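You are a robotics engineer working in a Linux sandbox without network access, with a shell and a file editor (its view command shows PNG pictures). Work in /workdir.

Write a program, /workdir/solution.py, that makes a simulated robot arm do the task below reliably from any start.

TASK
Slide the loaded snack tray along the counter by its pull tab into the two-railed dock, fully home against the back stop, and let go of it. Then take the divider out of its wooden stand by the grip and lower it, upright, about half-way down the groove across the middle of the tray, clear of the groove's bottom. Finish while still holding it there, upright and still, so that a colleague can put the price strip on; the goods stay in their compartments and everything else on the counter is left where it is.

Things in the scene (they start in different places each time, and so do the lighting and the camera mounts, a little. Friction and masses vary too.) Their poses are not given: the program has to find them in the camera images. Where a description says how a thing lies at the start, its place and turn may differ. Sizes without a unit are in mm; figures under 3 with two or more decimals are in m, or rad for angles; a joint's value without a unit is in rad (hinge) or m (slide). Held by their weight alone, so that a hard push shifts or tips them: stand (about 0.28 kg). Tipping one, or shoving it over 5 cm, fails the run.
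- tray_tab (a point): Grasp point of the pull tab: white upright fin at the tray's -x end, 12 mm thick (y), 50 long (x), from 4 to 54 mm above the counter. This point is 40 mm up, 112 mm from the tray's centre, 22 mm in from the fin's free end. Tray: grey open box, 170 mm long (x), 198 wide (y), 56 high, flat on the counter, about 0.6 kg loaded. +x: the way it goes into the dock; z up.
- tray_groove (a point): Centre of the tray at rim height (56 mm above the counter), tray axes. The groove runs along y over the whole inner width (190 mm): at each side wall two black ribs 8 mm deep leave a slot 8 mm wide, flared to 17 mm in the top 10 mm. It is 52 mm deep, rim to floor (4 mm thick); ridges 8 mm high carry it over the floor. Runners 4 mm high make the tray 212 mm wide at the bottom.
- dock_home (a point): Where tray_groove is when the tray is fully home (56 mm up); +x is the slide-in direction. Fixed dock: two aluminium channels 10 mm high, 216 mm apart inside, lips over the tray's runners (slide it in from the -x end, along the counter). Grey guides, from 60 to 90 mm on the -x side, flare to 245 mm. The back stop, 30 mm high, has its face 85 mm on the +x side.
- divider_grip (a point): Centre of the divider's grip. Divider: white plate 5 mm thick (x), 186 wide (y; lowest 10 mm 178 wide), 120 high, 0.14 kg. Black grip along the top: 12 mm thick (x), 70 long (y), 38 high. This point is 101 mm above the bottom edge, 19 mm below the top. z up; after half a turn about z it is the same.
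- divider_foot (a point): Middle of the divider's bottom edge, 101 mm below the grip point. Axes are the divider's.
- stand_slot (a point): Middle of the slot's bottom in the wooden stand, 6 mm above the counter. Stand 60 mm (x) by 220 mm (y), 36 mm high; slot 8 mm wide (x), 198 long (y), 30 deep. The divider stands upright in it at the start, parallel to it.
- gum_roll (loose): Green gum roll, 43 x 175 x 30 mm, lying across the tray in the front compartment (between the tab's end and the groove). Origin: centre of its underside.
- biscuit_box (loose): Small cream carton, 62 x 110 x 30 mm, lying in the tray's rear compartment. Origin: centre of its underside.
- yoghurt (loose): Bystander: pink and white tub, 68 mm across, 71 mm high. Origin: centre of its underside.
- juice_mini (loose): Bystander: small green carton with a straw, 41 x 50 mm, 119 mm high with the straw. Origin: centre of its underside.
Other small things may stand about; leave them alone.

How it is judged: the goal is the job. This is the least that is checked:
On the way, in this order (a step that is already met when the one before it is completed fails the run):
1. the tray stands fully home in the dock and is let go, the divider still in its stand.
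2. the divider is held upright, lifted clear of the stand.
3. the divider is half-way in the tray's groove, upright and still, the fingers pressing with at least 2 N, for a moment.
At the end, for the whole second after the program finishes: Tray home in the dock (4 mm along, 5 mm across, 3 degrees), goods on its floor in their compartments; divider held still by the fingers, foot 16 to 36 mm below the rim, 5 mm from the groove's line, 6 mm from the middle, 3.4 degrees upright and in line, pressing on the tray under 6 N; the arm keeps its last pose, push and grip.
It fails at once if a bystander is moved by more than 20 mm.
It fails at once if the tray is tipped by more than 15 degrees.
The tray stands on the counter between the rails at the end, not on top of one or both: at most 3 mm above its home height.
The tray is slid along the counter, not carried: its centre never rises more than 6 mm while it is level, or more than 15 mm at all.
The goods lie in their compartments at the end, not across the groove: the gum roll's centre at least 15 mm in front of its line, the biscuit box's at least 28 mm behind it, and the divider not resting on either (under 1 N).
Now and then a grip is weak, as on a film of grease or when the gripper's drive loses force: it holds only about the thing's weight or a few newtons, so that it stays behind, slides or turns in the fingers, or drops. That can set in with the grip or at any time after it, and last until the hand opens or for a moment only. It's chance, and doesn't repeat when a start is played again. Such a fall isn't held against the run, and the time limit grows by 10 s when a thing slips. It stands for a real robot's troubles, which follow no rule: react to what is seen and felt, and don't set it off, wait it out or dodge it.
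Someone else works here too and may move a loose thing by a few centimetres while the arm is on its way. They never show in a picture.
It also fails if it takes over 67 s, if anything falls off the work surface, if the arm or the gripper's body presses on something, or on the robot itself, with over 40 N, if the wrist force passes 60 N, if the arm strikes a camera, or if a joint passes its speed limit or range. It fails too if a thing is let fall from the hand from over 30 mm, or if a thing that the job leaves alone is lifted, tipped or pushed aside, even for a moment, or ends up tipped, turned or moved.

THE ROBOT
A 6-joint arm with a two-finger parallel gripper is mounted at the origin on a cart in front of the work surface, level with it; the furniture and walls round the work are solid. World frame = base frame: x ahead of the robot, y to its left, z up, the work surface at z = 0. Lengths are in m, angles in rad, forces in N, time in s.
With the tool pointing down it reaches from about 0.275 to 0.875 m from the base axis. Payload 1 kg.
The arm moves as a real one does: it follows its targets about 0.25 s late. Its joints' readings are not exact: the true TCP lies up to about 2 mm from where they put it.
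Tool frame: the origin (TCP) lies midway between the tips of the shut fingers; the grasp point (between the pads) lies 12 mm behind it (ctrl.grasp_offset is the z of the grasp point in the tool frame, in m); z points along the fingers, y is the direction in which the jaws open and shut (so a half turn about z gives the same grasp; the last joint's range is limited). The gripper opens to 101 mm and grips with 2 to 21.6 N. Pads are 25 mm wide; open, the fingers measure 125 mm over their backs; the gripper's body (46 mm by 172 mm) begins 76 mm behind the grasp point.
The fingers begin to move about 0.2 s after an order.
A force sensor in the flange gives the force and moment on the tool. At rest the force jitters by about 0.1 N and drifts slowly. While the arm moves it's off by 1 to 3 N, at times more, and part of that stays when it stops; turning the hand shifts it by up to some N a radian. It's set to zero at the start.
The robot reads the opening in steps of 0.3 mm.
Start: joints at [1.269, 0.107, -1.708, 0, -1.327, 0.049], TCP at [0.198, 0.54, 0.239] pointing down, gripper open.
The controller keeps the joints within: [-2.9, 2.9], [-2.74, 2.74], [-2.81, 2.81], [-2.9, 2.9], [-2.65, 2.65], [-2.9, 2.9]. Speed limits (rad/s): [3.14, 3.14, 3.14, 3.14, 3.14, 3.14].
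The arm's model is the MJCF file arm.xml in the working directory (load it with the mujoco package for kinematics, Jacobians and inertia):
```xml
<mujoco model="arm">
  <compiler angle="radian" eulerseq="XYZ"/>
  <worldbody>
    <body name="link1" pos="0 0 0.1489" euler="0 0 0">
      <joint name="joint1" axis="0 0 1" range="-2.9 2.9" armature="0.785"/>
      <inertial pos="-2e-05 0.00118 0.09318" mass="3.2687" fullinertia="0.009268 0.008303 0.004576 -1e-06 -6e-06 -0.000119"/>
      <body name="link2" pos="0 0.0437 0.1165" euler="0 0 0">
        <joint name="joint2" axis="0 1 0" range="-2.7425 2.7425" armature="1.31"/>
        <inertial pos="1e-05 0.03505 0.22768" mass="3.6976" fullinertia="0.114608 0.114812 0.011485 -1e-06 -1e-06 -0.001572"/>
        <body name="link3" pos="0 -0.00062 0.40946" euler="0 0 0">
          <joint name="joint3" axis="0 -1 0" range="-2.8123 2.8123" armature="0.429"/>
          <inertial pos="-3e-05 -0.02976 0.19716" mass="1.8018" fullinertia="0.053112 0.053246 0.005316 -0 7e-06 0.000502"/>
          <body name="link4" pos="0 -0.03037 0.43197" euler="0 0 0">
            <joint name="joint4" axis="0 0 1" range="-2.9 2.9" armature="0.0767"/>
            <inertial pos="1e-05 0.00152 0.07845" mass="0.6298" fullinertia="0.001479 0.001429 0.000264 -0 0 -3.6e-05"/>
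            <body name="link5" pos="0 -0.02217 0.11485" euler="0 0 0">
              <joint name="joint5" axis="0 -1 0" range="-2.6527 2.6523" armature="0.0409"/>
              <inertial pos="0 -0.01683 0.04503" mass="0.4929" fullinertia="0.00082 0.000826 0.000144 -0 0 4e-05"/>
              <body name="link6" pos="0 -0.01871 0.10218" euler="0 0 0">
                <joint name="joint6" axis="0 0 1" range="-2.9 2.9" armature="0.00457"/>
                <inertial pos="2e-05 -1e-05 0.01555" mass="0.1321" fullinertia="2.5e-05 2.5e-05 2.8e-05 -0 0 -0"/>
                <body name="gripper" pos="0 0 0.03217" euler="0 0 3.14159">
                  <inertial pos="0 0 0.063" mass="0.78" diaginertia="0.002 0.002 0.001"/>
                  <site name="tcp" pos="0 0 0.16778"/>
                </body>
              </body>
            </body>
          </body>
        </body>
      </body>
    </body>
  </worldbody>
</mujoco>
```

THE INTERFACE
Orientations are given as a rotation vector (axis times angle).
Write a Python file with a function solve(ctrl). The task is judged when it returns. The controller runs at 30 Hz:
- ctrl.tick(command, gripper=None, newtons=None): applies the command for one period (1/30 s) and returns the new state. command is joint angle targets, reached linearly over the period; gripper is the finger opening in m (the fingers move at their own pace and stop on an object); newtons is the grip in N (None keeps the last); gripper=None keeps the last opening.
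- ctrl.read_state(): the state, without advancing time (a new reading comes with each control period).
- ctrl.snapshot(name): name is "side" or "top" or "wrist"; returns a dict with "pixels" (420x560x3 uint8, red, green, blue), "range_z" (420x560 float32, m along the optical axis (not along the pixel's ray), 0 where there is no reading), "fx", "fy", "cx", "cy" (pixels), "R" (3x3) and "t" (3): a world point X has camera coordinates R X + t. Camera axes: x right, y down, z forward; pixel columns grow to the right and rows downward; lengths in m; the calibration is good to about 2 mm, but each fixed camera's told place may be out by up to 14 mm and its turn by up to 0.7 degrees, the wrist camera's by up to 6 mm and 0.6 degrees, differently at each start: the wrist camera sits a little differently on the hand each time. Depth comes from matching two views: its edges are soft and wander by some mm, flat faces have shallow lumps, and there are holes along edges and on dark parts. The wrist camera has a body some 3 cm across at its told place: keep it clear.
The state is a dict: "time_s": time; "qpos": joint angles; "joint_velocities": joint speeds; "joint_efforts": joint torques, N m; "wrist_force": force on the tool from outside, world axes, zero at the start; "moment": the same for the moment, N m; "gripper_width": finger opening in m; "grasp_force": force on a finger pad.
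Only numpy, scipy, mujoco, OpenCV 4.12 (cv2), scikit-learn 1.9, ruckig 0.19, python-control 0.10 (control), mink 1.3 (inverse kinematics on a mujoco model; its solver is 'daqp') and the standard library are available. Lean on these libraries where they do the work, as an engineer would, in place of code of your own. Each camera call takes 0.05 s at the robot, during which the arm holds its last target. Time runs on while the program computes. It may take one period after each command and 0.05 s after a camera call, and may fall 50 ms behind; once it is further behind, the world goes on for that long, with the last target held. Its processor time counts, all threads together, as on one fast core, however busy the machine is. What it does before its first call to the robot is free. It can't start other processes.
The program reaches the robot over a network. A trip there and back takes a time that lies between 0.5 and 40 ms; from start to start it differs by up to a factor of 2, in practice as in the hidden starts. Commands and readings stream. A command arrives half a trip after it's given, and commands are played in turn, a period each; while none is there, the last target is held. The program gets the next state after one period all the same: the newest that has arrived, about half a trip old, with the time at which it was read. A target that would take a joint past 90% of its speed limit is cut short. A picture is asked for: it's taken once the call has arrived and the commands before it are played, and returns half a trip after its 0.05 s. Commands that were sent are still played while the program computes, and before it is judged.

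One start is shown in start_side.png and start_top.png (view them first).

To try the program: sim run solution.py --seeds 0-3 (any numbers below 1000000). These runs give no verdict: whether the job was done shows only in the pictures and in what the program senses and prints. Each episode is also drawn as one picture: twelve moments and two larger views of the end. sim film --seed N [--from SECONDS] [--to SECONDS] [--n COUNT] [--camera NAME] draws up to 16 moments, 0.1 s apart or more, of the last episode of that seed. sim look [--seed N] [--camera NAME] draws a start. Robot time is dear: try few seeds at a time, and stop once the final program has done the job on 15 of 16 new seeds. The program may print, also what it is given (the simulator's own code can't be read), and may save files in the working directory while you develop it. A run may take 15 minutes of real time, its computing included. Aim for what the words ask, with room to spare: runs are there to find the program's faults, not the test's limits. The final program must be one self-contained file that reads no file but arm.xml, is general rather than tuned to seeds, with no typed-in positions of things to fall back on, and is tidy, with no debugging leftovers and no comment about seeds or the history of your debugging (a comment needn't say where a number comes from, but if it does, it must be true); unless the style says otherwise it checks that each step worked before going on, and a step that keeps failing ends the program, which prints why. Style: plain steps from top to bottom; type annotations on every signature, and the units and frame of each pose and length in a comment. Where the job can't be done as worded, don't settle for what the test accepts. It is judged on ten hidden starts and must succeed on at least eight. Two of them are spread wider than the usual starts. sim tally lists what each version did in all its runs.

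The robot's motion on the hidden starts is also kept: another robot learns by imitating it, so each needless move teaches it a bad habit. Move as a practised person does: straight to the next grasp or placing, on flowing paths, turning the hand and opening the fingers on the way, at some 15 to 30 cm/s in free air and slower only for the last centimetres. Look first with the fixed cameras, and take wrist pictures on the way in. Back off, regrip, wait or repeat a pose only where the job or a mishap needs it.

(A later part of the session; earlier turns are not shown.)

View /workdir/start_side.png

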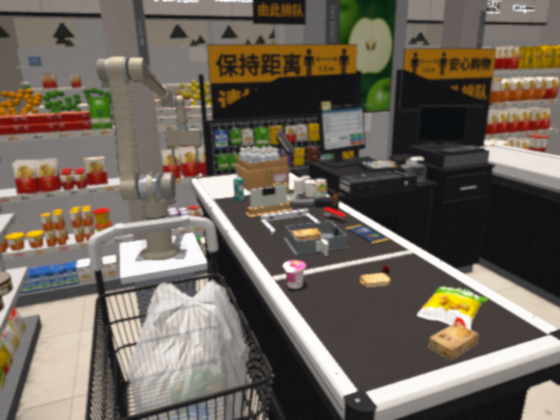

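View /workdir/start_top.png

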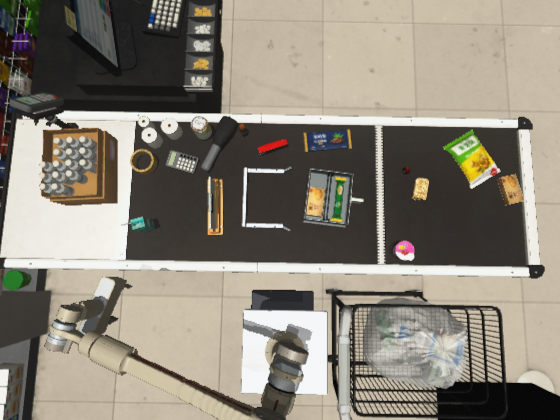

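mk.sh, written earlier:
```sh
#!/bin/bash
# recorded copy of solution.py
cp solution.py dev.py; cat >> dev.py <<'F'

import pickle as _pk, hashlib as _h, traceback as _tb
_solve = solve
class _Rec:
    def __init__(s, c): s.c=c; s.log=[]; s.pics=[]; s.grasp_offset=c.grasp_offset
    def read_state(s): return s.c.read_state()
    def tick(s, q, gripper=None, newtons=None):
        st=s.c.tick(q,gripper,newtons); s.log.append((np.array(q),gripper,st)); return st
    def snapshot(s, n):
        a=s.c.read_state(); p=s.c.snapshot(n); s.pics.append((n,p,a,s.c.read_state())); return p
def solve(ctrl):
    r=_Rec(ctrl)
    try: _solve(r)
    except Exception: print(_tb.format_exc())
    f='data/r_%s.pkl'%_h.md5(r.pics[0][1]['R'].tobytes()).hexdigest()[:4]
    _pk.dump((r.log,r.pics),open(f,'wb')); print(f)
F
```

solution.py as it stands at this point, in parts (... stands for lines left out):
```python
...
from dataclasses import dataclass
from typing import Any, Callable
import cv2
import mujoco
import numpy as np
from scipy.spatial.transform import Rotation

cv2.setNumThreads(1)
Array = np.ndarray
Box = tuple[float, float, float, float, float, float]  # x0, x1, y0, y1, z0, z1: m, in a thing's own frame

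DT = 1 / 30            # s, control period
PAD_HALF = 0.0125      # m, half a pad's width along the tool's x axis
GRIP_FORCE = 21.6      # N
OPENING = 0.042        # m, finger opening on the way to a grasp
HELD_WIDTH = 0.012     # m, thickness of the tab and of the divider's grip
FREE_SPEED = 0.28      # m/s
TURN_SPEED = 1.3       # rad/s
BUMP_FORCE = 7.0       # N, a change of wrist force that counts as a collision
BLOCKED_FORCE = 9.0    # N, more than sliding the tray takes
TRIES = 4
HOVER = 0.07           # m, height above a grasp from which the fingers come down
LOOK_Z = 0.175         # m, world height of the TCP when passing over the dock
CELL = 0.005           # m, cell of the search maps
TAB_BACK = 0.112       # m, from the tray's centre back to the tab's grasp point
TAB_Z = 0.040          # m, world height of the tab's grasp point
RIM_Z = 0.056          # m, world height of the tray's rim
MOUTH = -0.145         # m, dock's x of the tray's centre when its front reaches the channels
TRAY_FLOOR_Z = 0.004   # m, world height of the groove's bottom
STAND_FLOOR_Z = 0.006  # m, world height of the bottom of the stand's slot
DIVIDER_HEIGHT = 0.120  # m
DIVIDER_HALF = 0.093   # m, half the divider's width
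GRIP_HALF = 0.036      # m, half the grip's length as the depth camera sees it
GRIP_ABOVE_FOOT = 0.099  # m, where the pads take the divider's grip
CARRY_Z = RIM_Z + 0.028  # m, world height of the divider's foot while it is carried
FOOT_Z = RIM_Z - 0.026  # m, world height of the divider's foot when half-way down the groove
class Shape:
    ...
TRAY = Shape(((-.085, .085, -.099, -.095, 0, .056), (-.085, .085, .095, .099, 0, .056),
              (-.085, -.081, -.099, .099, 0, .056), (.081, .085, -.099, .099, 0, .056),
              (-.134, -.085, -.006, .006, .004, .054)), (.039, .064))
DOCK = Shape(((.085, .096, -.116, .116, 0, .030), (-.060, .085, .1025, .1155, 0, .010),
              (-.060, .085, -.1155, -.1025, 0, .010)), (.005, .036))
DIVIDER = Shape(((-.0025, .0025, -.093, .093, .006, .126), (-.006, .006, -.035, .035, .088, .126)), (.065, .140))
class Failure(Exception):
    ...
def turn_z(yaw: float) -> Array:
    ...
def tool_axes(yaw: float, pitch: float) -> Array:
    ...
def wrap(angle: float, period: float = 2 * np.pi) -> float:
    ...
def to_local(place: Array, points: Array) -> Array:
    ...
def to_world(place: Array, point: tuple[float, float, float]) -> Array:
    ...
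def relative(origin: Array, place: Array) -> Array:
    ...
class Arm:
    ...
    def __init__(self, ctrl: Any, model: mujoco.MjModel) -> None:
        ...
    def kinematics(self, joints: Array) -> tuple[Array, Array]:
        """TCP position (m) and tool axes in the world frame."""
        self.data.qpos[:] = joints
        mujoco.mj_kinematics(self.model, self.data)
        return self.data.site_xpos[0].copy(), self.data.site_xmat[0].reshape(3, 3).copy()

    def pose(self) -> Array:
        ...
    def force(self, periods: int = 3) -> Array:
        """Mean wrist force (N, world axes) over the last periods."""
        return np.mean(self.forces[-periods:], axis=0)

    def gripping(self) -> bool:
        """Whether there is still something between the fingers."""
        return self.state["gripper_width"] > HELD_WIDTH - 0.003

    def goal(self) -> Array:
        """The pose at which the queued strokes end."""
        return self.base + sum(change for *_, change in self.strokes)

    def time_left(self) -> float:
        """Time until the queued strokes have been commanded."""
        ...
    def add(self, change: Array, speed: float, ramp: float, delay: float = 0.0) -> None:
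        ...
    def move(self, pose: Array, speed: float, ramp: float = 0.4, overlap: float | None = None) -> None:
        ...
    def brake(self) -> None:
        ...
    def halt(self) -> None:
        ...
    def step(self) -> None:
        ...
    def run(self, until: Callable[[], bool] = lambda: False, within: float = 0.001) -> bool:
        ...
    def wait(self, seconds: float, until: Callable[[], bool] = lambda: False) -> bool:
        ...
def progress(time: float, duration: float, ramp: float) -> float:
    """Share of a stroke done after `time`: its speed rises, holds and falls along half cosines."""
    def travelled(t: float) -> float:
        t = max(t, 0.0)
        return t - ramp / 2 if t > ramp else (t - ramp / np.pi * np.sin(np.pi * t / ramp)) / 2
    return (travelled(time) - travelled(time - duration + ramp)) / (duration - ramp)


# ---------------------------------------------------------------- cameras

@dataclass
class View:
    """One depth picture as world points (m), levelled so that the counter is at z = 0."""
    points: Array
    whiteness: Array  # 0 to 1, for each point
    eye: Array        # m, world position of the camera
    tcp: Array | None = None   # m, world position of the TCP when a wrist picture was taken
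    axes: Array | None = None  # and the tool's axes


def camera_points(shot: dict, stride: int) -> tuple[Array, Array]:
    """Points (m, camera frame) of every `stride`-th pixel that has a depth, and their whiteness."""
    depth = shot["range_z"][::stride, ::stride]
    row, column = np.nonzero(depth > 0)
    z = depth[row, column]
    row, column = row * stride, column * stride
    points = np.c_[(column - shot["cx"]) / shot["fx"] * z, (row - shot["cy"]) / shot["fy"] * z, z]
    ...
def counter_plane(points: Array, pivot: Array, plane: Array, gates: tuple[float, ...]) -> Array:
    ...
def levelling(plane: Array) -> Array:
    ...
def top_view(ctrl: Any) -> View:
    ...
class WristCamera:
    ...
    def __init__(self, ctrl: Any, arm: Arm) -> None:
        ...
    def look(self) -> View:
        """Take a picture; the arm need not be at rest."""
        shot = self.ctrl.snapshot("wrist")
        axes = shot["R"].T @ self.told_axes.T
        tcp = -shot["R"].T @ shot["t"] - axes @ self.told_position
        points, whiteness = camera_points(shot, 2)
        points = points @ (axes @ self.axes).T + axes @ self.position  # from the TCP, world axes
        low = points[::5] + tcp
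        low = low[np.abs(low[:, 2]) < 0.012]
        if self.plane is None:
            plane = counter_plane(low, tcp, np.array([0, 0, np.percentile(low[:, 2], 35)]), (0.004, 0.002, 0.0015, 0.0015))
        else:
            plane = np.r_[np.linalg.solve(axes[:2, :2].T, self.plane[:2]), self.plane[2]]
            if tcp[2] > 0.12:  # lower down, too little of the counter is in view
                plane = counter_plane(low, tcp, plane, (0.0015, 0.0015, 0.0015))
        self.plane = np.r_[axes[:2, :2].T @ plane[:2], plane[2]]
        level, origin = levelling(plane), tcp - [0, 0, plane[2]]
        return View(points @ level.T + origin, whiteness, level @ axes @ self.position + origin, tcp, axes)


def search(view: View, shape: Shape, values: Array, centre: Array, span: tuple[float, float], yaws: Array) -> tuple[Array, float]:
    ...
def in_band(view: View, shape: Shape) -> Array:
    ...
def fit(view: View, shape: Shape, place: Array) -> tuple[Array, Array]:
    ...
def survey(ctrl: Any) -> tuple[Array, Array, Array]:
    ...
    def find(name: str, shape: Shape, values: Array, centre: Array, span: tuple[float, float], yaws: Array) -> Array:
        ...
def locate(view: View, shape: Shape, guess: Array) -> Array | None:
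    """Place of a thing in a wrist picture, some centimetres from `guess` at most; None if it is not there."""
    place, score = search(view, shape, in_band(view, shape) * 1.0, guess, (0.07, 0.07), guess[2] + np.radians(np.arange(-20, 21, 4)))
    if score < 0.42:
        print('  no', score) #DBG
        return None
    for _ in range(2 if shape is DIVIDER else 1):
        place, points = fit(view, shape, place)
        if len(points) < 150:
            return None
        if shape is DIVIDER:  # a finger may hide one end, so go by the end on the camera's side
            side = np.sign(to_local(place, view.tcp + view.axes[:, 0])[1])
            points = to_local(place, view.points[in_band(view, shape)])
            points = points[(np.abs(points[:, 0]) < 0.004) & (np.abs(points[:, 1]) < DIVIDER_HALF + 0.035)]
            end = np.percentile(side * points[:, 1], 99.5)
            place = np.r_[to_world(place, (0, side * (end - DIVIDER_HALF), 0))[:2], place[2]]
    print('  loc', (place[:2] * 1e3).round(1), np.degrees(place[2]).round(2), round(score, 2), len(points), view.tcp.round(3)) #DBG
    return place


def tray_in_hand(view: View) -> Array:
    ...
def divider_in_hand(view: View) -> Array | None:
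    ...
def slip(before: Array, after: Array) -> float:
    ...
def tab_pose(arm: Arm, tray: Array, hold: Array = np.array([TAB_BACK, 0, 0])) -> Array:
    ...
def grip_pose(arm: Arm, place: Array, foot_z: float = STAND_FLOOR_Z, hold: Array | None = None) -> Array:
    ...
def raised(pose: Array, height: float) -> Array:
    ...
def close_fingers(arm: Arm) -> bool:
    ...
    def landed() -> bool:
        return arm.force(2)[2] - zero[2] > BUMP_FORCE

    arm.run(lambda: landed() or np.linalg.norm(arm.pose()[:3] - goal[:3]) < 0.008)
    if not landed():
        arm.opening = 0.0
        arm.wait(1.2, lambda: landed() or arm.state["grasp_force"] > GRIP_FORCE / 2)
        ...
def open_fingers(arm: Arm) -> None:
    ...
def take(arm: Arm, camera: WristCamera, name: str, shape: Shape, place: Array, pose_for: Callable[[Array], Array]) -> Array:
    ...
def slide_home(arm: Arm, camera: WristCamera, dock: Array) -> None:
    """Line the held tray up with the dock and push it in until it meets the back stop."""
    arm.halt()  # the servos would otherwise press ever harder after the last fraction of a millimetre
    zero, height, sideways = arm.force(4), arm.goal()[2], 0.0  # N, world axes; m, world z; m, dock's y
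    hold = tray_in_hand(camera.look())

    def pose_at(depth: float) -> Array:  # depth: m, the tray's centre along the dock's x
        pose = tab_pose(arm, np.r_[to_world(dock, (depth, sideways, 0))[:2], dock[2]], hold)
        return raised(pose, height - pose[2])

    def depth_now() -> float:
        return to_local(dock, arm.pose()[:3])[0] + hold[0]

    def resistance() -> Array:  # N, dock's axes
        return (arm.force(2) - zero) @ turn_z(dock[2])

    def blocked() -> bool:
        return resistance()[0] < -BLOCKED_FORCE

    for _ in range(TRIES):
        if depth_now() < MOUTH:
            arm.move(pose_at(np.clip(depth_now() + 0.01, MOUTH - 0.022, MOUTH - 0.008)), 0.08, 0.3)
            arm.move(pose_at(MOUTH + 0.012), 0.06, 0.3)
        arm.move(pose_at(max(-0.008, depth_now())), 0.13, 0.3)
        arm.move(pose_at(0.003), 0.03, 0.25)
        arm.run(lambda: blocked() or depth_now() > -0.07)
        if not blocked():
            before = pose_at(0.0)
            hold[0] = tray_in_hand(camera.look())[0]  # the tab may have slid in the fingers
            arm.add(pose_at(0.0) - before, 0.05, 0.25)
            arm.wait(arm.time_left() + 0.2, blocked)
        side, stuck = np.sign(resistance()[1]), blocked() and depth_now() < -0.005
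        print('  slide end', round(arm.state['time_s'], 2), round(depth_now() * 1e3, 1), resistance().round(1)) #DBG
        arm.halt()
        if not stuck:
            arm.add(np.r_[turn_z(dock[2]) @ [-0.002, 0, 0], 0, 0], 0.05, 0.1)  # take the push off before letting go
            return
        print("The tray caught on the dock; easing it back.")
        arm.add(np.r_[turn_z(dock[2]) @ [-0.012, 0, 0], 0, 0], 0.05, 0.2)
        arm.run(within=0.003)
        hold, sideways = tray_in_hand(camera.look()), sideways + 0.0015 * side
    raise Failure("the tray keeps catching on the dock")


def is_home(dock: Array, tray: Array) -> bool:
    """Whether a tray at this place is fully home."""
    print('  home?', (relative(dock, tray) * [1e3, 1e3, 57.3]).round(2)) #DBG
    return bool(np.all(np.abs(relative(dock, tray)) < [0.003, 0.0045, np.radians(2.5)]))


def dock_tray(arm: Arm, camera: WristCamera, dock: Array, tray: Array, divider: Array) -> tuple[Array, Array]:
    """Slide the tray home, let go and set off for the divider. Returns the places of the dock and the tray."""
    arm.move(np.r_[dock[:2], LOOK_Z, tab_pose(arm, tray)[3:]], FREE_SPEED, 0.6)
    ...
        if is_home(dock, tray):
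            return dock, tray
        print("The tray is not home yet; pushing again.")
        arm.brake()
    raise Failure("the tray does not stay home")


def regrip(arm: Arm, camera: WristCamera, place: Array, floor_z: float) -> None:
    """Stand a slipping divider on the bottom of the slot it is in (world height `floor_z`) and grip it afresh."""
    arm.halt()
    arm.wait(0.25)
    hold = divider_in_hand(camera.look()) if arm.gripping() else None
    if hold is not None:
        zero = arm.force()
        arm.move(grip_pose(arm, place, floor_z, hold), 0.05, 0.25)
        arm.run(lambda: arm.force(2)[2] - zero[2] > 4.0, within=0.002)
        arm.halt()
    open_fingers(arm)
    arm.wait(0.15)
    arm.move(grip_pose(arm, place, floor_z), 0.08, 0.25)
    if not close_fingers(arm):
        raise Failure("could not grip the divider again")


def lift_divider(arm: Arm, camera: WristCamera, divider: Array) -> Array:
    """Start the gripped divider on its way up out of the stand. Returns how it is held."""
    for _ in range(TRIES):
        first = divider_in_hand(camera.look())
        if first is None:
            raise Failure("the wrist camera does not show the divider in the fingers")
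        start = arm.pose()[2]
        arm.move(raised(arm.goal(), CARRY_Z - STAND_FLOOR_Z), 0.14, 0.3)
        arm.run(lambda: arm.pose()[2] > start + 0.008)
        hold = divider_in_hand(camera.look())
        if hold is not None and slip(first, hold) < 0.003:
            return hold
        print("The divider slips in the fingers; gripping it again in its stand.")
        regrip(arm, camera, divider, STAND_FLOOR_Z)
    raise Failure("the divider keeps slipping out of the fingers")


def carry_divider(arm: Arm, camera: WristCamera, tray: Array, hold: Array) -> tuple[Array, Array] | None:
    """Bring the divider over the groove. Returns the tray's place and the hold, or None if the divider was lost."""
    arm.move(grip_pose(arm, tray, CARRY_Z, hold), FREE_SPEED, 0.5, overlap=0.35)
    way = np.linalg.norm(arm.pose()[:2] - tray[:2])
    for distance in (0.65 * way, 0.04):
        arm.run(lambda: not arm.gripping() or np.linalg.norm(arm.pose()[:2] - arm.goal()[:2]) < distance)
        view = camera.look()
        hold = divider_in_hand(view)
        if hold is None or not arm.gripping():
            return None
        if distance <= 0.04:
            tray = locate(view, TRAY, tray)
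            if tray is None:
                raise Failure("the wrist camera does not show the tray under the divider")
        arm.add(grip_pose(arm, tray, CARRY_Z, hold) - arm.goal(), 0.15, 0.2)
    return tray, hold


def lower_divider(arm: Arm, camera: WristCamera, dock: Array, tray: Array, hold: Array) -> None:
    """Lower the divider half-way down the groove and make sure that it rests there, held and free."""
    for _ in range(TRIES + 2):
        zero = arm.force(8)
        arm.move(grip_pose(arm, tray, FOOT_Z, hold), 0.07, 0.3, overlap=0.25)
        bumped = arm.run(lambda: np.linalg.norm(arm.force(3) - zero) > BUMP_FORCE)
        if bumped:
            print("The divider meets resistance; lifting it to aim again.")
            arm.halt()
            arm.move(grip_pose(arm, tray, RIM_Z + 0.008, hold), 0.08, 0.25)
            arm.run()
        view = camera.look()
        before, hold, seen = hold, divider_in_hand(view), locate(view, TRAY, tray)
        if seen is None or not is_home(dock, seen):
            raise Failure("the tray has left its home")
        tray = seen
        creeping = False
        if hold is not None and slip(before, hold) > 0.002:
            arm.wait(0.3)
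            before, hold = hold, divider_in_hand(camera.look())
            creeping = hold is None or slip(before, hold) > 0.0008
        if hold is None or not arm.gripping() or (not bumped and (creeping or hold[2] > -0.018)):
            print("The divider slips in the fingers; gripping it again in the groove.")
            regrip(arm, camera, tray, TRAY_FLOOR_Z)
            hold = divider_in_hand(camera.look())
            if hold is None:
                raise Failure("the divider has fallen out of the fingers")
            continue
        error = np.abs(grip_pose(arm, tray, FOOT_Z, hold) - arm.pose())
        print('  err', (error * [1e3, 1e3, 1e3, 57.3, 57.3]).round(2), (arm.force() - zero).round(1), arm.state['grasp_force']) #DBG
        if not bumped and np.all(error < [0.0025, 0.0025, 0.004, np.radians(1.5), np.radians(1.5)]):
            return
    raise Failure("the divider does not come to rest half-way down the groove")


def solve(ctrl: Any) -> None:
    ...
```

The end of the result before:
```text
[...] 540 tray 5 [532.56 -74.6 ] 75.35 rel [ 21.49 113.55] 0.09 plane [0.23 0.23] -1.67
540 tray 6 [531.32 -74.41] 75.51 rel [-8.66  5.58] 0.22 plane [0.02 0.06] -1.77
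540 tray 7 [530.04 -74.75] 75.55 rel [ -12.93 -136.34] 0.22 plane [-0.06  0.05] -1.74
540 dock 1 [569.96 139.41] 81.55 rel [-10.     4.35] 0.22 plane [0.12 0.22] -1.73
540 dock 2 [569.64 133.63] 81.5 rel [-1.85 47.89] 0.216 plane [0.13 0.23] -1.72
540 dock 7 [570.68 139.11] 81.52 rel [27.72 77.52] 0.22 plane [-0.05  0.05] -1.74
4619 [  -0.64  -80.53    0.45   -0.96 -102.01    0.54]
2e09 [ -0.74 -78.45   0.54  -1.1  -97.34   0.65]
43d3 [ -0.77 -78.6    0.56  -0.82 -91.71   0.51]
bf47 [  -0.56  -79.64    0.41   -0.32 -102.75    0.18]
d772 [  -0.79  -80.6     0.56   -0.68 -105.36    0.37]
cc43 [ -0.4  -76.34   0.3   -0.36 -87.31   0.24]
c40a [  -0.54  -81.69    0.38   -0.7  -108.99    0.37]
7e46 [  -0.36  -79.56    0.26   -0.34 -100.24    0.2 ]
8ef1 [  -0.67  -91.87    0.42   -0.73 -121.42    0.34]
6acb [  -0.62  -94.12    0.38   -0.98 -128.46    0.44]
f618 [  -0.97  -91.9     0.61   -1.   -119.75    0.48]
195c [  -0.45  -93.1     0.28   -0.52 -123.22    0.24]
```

```bash
cd /workdir; python - <<'E'
s=open('solution.py').read()
def rep(a,b):
    global s
    assert s.count(a)==1,(s.count(a),a); s=s.replace(a,b)
rep("self.data.qpos[:] = joints\n","self.data.qpos[:] = joints + READING_ERROR\n")
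rep("PAD_HALF = ","READING_ERROR = np.array([0, 0, 0, 0, 0, -0.007])  # rad, true joints minus readings, measured with the wrist camera\nPAD_HALF = ")
rep('''    axes: Array | None = None  # and the tool's axes
''','''    axes: Array | None = None  # and the tool's axes
    shot: dict | None = None   # and the picture as it came

    def covers(self, point: Array) -> bool:
        """Whether a world point (m) falls well inside the wrist picture."""
        x, y, z = self.shot["R"] @ (point - self.eye)
        rows, columns = self.shot["range_z"].shape
        return (10 < self.shot["cx"] + self.shot["fx"] * x / z < columns - 10
                and 10 < self.shot["cy"] + self.shot["fy"] * y / z < rows - 10)
''')
rep("self.position + origin, tcp, axes)","self.position + origin, tcp, axes, shot)")
rep('''            end = np.percentile(side * points[:, 1], 99.5)
            place = np.r_''','''            end = np.percentile(side * points[:, 1], 99)
            if view.covers(to_world(place, (0, side * (end + 0.003), shape.band[0]))):
                place = np.r_''')
# slide
a=s.index('        print("The tray caught on');b=s.index('    raise Failure("the tray keeps catching')
s=s[:a]+'''        print("The tray caught on the dock; easing it back.")
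        arm.add(np.r_[turn_z(dock[2]) @ [-0.012, 0, 0], 0, 0], 0.05, 0.2)
        arm.run(within=0.003)
        hold = tray_in_hand(camera.look())
        if arm.firm() and abs(hold[0] - TAB_BACK) < 0.004 and abs(hold[2]) < np.radians(1):
            sideways += 0.0015 * side
            continue
        print("The tab slips in the fingers; gripping it again.")
        hand = arm.pose()[[0, 1, 3]]
        open_fingers(arm)
        arm.move(tab_pose(arm, np.r_[to_world(hand, (hold[0], hold[1], 0))[:2], hand[2] + hold[2]]), 0.05, 0.25)
        arm.run(within=0.002)
        if not close_fingers(arm):
            raise Failure("could not grip the tab again")
        height, hold = arm.pose()[2], tray_in_hand(camera.look())
'''+s[b:]
rep('''    def goal(self)''','''    def firm(self) -> bool:
        """Whether the fingers press with most of the force asked for."""
        return self.state["grasp_force"] > 0.6 * GRIP_FORCE

    def goal(self)''')
rep('''arm.wait(1.2, lambda: landed() or arm.state["grasp_force"] > GRIP_FORCE / 2)''','''arm.wait(1.0, lambda: landed() or (arm.state["grasp_force"] > 2 and arm.state["gripper_width"] < HELD_WIDTH + 0.001))''')
a=s.index("def regrip(");b=s.index("def carry_divider")
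s=s[:a]+'''def regrip(arm: Arm, camera: WristCamera, place: Array, floor_z: float) -> None:
    """Stand a slipping divider on the bottom of the slot it is in (world height `floor_z`) and grip it afresh."""
    arm.brake()
    arm.run(within=0.003)
    hold = divider_in_hand(camera.look()) if arm.gripping() else None
    if hold is not None:
        zero = arm.force()
        arm.move(grip_pose(arm, place, floor_z, hold), 0.06, 0.25)
        if arm.run(lambda: arm.force(2)[2] - zero[2] > 4.0, within=0.002):
            arm.halt()
    open_fingers(arm)
    arm.wait(0.15)
    arm.move(grip_pose(arm, place, floor_z), 0.1, 0.25)
    if not close_fingers(arm):
        raise Failure("could not grip the divider again")


def lift_divider(arm: Arm, camera: WristCamera, divider: Array) -> Array:
    """Start the gripped divider on its way up out of the stand. Returns how it is held."""
    for _ in range(TRIES):
        first = divider_in_hand(camera.look())
        if first is None:
            raise Failure("the wrist camera does not show the divider in the fingers")
        start = arm.pose()[2]
        arm.move(raised(arm.goal(), CARRY_Z - STAND_FLOOR_Z), 0.14, 0.3)
        arm.run(lambda: not arm.firm() or arm.pose()[2] > start + 0.008)
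        hold = divider_in_hand(camera.look()) if arm.firm() else None
        if hold is not None and slip(first, hold) < 0.003 and arm.firm():
            return hold
        print("The divider slips in the fingers; gripping it again in its stand.")
        regrip(arm, camera, divider, STAND_FLOOR_Z)
    raise Failure("the divider keeps slipping out of the fingers")


'''+s[b:]
rep("creeping = False\n","creeping = not arm.firm()\n")
rep("creeping = hold is None or slip","creeping = hold is None or not arm.firm() or slip")
open('solution.py','w').write(s)
E
cat > sm.sh <<'E'
grep -v -e drawn -e printed -e '^    dock \[' -e '^    divider \[' -e '^    tray \[' | sed 's/(forces smoothed.*limit)//' | cut -c1-150
E
sed -i 's/^_solve = solve/_solve = solve; np.set_printoptions(suppress=True)/' mk.sh
./mk.sh; sim run dev.py --seeds 5,7,10,12-16 | bash sm.sh
```

```text
seed 5: ran (19.41 s, 0.2 s of it while the program computed)
  peaks : {'wrist_N': 5.97, 'joint_speed': 0.44}
      loc [541.7   4.1] 85.91 0.77 929 [0.521 0.029 0.178]
      loc [ 529.8 -229.3] 79.67 0.72 997 [ 0.521 -0.238  0.122]
      loc [ 529.8 -229.4] 79.71 0.58 987 [ 0.514 -0.319  0.101]
      tray in hand [112.     0.16  -0.03]
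      tray in hand [112.     0.17  -0.03]
      slide end 9.19 -0.5 [-4.1  1.  -0.7]
      loc [541.5   3.8] 85.96 0.71 861 [0.524 0.002 0.133]
      home? [-0.3   0.18  0.05]
      loc [470.5 417.3] 75.01 0.73 2377 [0.491 0.314 0.175]
      loc [471.2 416.4] 75.62 0.66 844 [0.481 0.393 0.163]
      hold [ -1.71  -0.29 -31.5    0.01] 634 284 [0.471 0.417 0.094]
      hold [ -1.61  -0.3  -31.58   0.18] 650 279 [0.469 0.415 0.11 ]
      hold [ -1.54  -0.29 -31.46   0.02] 619 288 [0.5   0.258 0.174]
      hold [ -1.58  -0.29 -31.62   0.13] 645 299 [0.537 0.036 0.174]
      loc [541.7   3.8] 85.95 0.74 988 [0.537 0.036 0.174]
      hold [ -1.6   -0.3  -31.62   0.22] 634 294 [0.543 0.003 0.119]
      loc [541.8   3.7] 85.93 0.65 897 [0.543 0.003 0.119]
      home? [-0.35 -0.11  0.02]
      err [0.04 0.14 0.81 0.02 0.07] [-0.3  0.3 -0.8] 21.58320039510727
    Done: the tray is home and the divider is held half-way down its groove.
    data/r_4619.pkl
seed 7: ran (17.48 s, 0.2 s of it while the program computed)
  peaks : {'wrist_N': 7.65, 'joint_speed': 0.39}
      loc [516.9 185.6] 84.81 0.76 944 [0.481 0.21  0.179]
      loc [481.4 -38. ] 89.17 0.71 1053 [ 0.486 -0.053  0.124]
      loc [481.4 -38.1] 89.2 0.6 1023 [ 0.476 -0.131  0.101]
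      tray in hand [112.03   0.15   0.02]
      tray in hand [112.04   0.15   0.08]
      slide end 8.49 -0.3 [-6.4 -0.7  2.1]
      loc [516.7 185.4] 84.82 0.75 957 [0.502 0.184 0.153]
      home? [-0.26  0.12  0.01]
      loc [494.7 426.3] 106.93 0.71 2140 [0.496 0.322 0.178]
      loc [490.4 424.8] 107.07 0.71 983 [0.492 0.402 0.163]
      hold [  3.49  -0.36 -31.4    0.08] 703 334 [0.491 0.425 0.094]
      hold [  3.52  -0.38 -31.29   0.03] 701 334 [0.489 0.423 0.11 ]
      hold [  3.12  -0.33 -31.49   0.14] 698 325 [0.501 0.328 0.173]
      hold [  3.7   -0.31 -31.47   0.06] 709 343 [0.511 0.215 0.174]
      loc [517.  185.4] 84.77 0.72 1024 [0.511 0.215 0.174]
      hold [  3.14  -0.32 -31.45   0.05] 698 347 [0.514 0.185 0.119]
      loc [517.  185.2] 84.75 0.7 1041 [0.514 0.185 0.119]
      home? [-0.37 -0.1  -0.06]
      err [0.31 0.33 0.87 0.02 0.04] [ 0.6 -0.   0.3] 21.588883101940155
    Done: the tray is home and the divider is held half-way down its groove.
    data/r_2e09.pkl
seed 10: ran (17.89 s, 0.21 s of it while the program computed)
  peaks : {'wrist_N': 6.06, 'joint_speed': 0.44}
      loc [581.3  64.3] 83.14 0.75 936 [0.559 0.08  0.177]
      loc [ 569.9 -155.9] 87.81 0.69 925 [ 0.576 -0.177  0.122]
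      loc [ 570.1 -156.1] 87.87 0.6 919 [ 0.572 -0.255  0.101]
      tray in hand [112.14   0.25  -0.05]
      tray in hand [112.16   0.21  -0.04]
      slide end 9.03 -0.6 [-5.8 -1.2 -1.2]
      loc [580.9  63.9] 83.12 0.67 804 [0.541 0.065 0.162]
      home? [-0.44  0.37 -0.03]
      loc [492.1 270.6] 103.92 0.71 2710 [0.52  0.156 0.181]
      loc [493.2 271.1] 103.65 0.77 1188 [0.502 0.234 0.167]
      hold [ -0.99  -0.43 -31.81   0.13] 692 254 [0.493 0.271 0.094]
      hold [ -0.98  -0.31 -31.79  -0.09] 654 240 [0.492 0.27  0.111]
      hold [ -0.94  -0.28 -31.9    0.  ] 683 243 [0.532 0.182 0.172]
      hold [ -1.02  -0.37 -31.86  -0.05] 693 231 [0.569 0.093 0.172]
      loc [581.1  63.8] 83.09 0.76 818 [0.569 0.093 0.172]
      hold [ -1.22  -0.33 -31.8   -0.1 ] 692 244 [0.582 0.063 0.119]
      loc [581.3  63.7] 83.12 0.71 970 [0.582 0.063 0.119]
      home? [-0.57 -0.03 -0.02]
      err [0.18 0.06 0.86 0.04 0.08] [ 0.8 -0.8  0.7] 21.600103676319122
    Done: the tray is home and the divider is held half-way down its groove.
    data/r_43d3.pkl
seed 12: ran (18.62 s, 0.21 s of it while the program computed)
  peaks : {'wrist_N': 6.32, 'joint_speed': 0.43}
      loc [527.4  55.8] 84.06 0.75 949 [0.497 0.09  0.179]
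      loc [ 514.1 -168.7] 78.75 0.71 994 [ 0.497 -0.174  0.124]
      loc [ 514.  -168.8] 78.67 0.59 942 [ 0.488 -0.256  0.101]
      tray in hand [112.05   0.64   0.1 ]
      tray in hand [112.06   0.68   0.12]
      slide end 8.8 -0.5 [-6.  -0.2 -0.4]
      loc [527.7  55.3] 83.94 0.73 925 [0.515 0.055 0.136]
      home? [-0.47 -0.31 -0.12]
      loc [514.2 427. ] 79.49 0.73 3119 [0.512 0.319 0.175]
      loc [515.5 426.7] 79.2 0.61 905 [0.511 0.401 0.162]
      hold [ -2.07  -0.52 -32.1    0.14] 709 285 [0.516 0.427 0.094]
      hold [ -2.1   -0.53 -32.07   0.08] 701 286 [0.513 0.425 0.105]
      hold [ -2.42  -0.54 -31.94  -0.01] 704 286 [0.522 0.284 0.173]
      hold [ -1.89  -0.53 -32.29   0.28] 689 277 [0.53  0.085 0.175]
      loc [527.9  55.2] 83.97 0.72 977 [0.53  0.085 0.175]
      hold [ -1.98  -0.56 -32.24   0.26] 693 289 [0.53  0.054 0.119]
      loc [528.   55.3] 83.9 0.69 973 [0.53  0.054 0.119]
      home? [-0.43 -0.63 -0.16]
      err [0.02 0.05 0.77 0.08 0.05] [-0.5 -0.7  0.4] 21.590912640094757
    Done: the tray is home and the divider is held half-way down its groove.
    data/r_61a9.pkl
seed 13: ran (18.22 s, 0.2 s of it while the program computed)
  peaks : {'wrist_N': 6.16, 'joint_speed': 0.51}
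      loc [584.8   1.9] 85.72 0.77 913 [0.562 0.035 0.177]
      loc [ 548.5 -229. ] 78.84 0.7 928 [ 0.543 -0.239  0.121]
      loc [ 548.3 -229.1] 78.76 0.58 1028 [ 0.529 -0.315  0.1  ]
      tray in hand [112.07   0.48   0.15]
      tray in hand [112.06   0.55   0.18]
      slide end 9.32 -0.7 [-7.1  0.3 -2.1]
      loc [584.9   1.4] 85.72 0.65 889 [0.564 0.001 0.154]
      home? [-0.47 -0.17 -0.  ]
      loc [531.6 237.9] 90.2 0.74 2591 [0.548 0.137 0.18 ]
      loc [531.8 237.4] 90.62 0.68 919 [0.538 0.215 0.166]
      hold [ -1.01  -0.46 -31.69   0.05] 716 339 [0.532 0.237 0.094]
      hold [ -1.01  -0.45 -31.71   0.02] 725 336 [0.529 0.236 0.106]
      hold [ -0.84  -0.44 -31.73   0.08] 713 330 [0.555 0.143 0.172]
      hold [ -0.83  -0.43 -31.88   0.2 ] 727 335 [0.579 0.032 0.172]
      loc [585.3   1.2] 85.73 0.72 811 [0.579 0.032 0.172]
      hold [ -0.87  -0.46 -31.95   0.29] 728 327 [0.586 0.001 0.119]
      loc [585.2   1.2] 85.59 0.67 864 [0.586 0.001 0.119]
      home? [-0.69 -0.49 -0.13]
      err [0.1  0.09 1.02 0.13 0.09] [0.9 0.3 0.3] 21.56359612941742
    Done: the tray is home and the divider is held half-way down its groove.
    data/r_d35e.pkl
seed 14: ran (17.57 s, 0.14 s of it while the program computed)
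  peaks : {'wrist_N': 6.98, 'joint_speed': 0.52}
      loc [506.4 134.9] 97.23 0.73 834 [0.478 0.18  0.179]
      loc [531.4 -80.1] 100.09 0.7 982 [ 0.536 -0.073  0.124]
      loc [531.5 -80.1] 100.06 0.62 1017 [ 0.547 -0.155  0.101]
      tray in hand [112.13   0.56   0.07]
      tray in hand [112.12   0.51   0.01]
      slide end 8.41 -0.7 [-6.9  1.  -1. ]
      loc [506.5 134.1] 97.05 0.78 864 [0.517 0.128 0.143]
      home? [-0.75 -0.01 -0.18]
      loc [505.8 401.4] 83.18 0.77 2114 [0.507 0.31  0.177]
      loc [505.3 401.4] 83.01 0.73 1705 [0.503 0.389 0.163]
      hold [ -0.3   -0.5  -31.9    0.01] 700 338 [0.505 0.401 0.094]
      hold [ -0.35  -0.53 -32.02   0.12] 702 326 [0.503 0.4   0.11 ]
      hold [ -0.36  -0.47 -32.11   0.19] 691 296 [0.508 0.296 0.174]
      hold [ -0.31  -0.51 -32.04   0.11] 707 338 [0.508 0.164 0.175]
      loc [507.  134.3] 97.08 0.73 963 [0.508 0.164 0.175]
      hold [ -0.17  -0.56 -32.07   0.11] 687 328 [0.508 0.134 0.119]
      loc [506.9 134.3] 97.08 0.69 1034 [0.508 0.134 0.119]
      home? [-0.61 -0.34 -0.16]
      err [0.48 0.11 0.9  0.01 0.04] [-0.1 -0.6  0.4] 21.599459052085876
    Done: the tray is home and the divider is held half-way down its groove.
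    data/r_4bdd.pkl
seed 15: ran (18.63 s, 0.2 s of it while the program computed)
  peaks : {'wrist_N': 5.69, 'joint_speed': 0.39}
      loc [506.2 -21.9] 81.22 0.75 922 [0.493 0.011 0.178]
      loc [ 487.2 -239.3] 79.16 0.7 881 [ 0.489 -0.247  0.123]
      loc [ 487.2 -239.4] 79.1 0.57 815 [ 0.479 -0.327  0.101]
      tray in hand [111.94   0.01   0.05]
      tray in hand [111.97   0.09   0.12]
      slide end 9.0 -0.2 [-5.2 -0.1 -1.2]
      loc [505.7 -21.8] 81.34 0.73 872 [ 0.488 -0.025  0.139]
      home? [0.05 0.54 0.12]
      loc [475.5 307. ] 105.4 0.74 2889 [0.487 0.204 0.177]
      loc [475.  307.2] 105.57 0.67 1050 [0.484 0.283 0.163]
      hold [ -0.79  -0.45 -31.02  -0.04] 706 283 [0.475 0.307 0.094]
      hold [ -0.74  -0.44 -31.19   0.21] 718 280 [0.473 0.306 0.106]
      hold [ -0.8   -0.34 -31.17   0.09] 720 280 [0.488 0.183 0.173]
      hold [ -0.83  -0.42 -31.21   0.12] 711 280 [0.504 0.007 0.174]
      loc [505.9 -21.6] 81.26 0.71 781 [0.504 0.007 0.174]
      hold [ -0.94  -0.46 -31.31   0.25] 724 264 [ 0.507 -0.022  0.12 ]
      loc [505.9 -21.8] 81.21 0.7 1003 [ 0.507 -0.022  0.12 ]
      home? [ 0.06  0.29 -0.01]
      err [0.   0.32 0.94 0.05 0.1 ] [-0.3 -0.2 -1. ] 21.589443683624268
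    Done: the tray is home and the divider is held half-way down its groove.
    data/r_291c.pkl
seed 16: ran (18.87 s, 0.2 s of it while the program computed)
  peaks : {'wrist_N': 5.76, 'joint_speed': 0.49}
      loc [538.  -44.3] 87.11 0.75 928 [ 0.509 -0.013  0.178]
      loc [ 546.5 -261.3] 91.94 0.66 892 [ 0.54  -0.271  0.123]
      loc [ 546.8 -261.6] 91.91 0.56 1028 [ 0.545 -0.352  0.101]
      tray in hand [112.06  -0.05  -0.  ]
      tray in hand [112.04  -0.06   0.02]
      slide end 9.22 -0.4 [-4.2  0.5 -2.5]
      loc [537.6 -44.4] 87.13 0.71 1042 [ 0.518 -0.05   0.141]
      home? [-0.14  0.42  0.02]
      loc [471.3 279.1] 82.46 0.76 2691 [0.485 0.177 0.177]
      loc [472.4 278.7] 82.5 0.66 899 [0.474 0.255 0.165]
      hold [ -1.31  -0.21 -31.23   0.12] 764 308 [0.473 0.279 0.094]
      hold [ -1.48  -0.27 -31.29   0.12] 753 306 [0.471 0.277 0.111]
      hold [ -1.53  -0.19 -31.25   0.14] 750 297 [0.501 0.149 0.173]
      hold [ -1.53  -0.26 -31.25   0.23] 761 300 [ 0.533 -0.016  0.173]
      loc [537.7 -44.4] 87.04 0.73 805 [ 0.533 -0.016  0.173]
      hold [ -1.2   -0.24 -31.13   0.14] 747 311 [ 0.539 -0.045  0.12 ]
      loc [537.8 -44.6] 87.05 0.71 863 [ 0.539 -0.045  0.12 ]
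      home? [-0.29  0.16 -0.06]
      err [0.25 0.11 0.84 0.01 0.07] [-0.4  0.2  0.2] 21.593614518642426
    Done: the tray is home and the divider is held half-way down its groove.
    data/r_f3f6.pkl
8 run
```

```bash
cd /workdir; python - <<'E'
s=open('mk.sh').read()
s=s.replace("    f='data/r_","    _a=r.read_state()\n    for _ in range(20): r.tick(r.log[-1][0])\n    print('after: dF',(np.mean([l[2]['wrist_force'] for l in r.log[-6:]],0)-np.mean([l[2]['wrist_force'] for l in r.log[-26:-20]],0)).round(1),'minforce',round(min(l[2]['grasp_force'] for l in r.log[-20:]),1))\n    r.snapshot('wrist'); r.snapshot('top')\n    f='data/r_")
open('mk.sh','w').write(s)
E
cat > sm2.sh <<'E'
tee -a all.log | bash sm.sh | grep -v -e '  loc ' -e 'in hand' -e ' hold ' -e 'home?' -e 'slide end'
E
./mk.sh; sim run dev.py --seeds 17-24 | bash sm2.sh
```

```text
seed 17: ran (31.47 s, 0.24 s of it while the program computed)
  peaks : {'wrist_N': 12.04, 'joint_speed': 0.52}
    The divider has moved; aiming again.
    The divider meets resistance; lifting it to aim again.
      err [ 0.89  0.19 34.14  0.03  5.12] [-0.3  0.3 -0.5] 21.59977912902832
    The divider meets resistance; lifting it to aim again.
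      err [ 0.8   0.05 34.35  0.03  4.43] [-0.5 -0.1 -0.3] 21.599929332733154
    The divider meets resistance; lifting it to aim again.
      err [ 0.68  0.17 33.89  0.01  4.77] [0.4 0.2 0.3] 21.599880158901215
    The divider meets resistance; lifting it to aim again.
      err [ 2.24  0.02 33.36  0.01 10.38] [ 0.4 -0.3 -0.4] 21.59998655319214
    The divider meets resistance; lifting it to aim again.
      err [ 6.66  0.27 52.39  0.07  8.62] [-0.2  0.2 -0.6] 21.599704921245575
    The divider meets resistance; lifting it to aim again.
      err [ 6.82  0.3  42.69  0.04  7.42] [ 0.1  0.1 -0. ] 21.59995436668396
    Stopped: the divider does not come to rest half-way down the groove.
    after: dF [ 0.5 -0.4  0.4] minforce 21.6
    data/r_9c41.pkl
seed 18: ran (17.76 s, 0.15 s of it while the program computed)
  peaks : {'wrist_N': 7.01, 'joint_speed': 0.46}
      err [0.03 0.25 0.98 0.   0.11] [ 0.3 -0.3  0.4] 21.59536510705948
    Done: the tray is home and the divider is held half-way down its groove.
    after: dF [0.4 0.8 1. ] minforce 21.6
    data/r_8242.pkl
seed 19: ran (18.65 s, 0.15 s of it while the program computed)
  peaks : {'wrist_N': 6.37, 'joint_speed': 0.41}
      err [0.53 0.11 0.87 0.02 0.04] [ 0.3 -0.2  1.2] 21.586027443408966
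    Done: the tray is home and the divider is held half-way down its groove.
    after: dF [ 0.2  0.2 -0.1] minforce 21.6
    data/r_bfe5.pkl
seed 20: ran (18.71 s, 0.23 s of it while the program computed)
  peaks : {'wrist_N': 5.37, 'joint_speed': 0.54}
      err [0.   0.09 0.92 0.07 0.06] [-1.  -0.   0.1] 21.56453937292099
    Done: the tray is home and the divider is held half-way down its groove.
    after: dF [0.  0.  0.4] minforce 21.6
    data/r_c87c.pkl
seed 21: ran (18.31 s, 0.22 s of it while the program computed)
  peaks : {'wrist_N': 8.06, 'joint_speed': 0.48}
      err [0.17 0.23 0.95 0.14 0.08] [ 0.1  0.  -0.3] 21.600008010864258
    Done: the tray is home and the divider is held half-way down its groove.
    after: dF [ 0.1 -0.   0. ] minforce 21.6
    data/r_828b.pkl
seed 22: ran (18.75 s, 0.15 s of it while the program computed)
  peaks : {'wrist_N': 5.8, 'joint_speed': 0.48}
      err [0.1  0.07 0.9  0.03 0.1 ] [-0.  -0.1  0.7] 21.588664054870605
    Done: the tray is home and the divider is held half-way down its groove.
    after: dF [-0.5 -0.3  0.1] minforce 21.6
    data/r_a51e.pkl
seed 23: ran (18.72 s, 0.16 s of it while the program computed)
  peaks : {'wrist_N': 7.18, 'joint_speed': 0.42}
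      err [0.07 0.37 0.93 0.01 0.18] [-0.5 -0.2  0.5] 21.59889668226242
    Done: the tray is home and the divider is held half-way down its groove.
    after: dF [ 0.   0.4 -0. ] minforce 21.6
    data/r_d9c8.pkl
seed 24: ran (19.03 s, 0.16 s of it while the program computed)
  peaks : {'wrist_N': 5.62, 'joint_speed': 0.48}
      err [0.38 0.09 0.95 0.09 0.01] [-0.6 -0.9  0.8] 21.564010977745056
    Done: the tray is home and the divider is held half-way down its groove.
    after: dF [ 0.5  0.4 -0. ] minforce 21.6
    data/r_c10c.pkl
8 run
```

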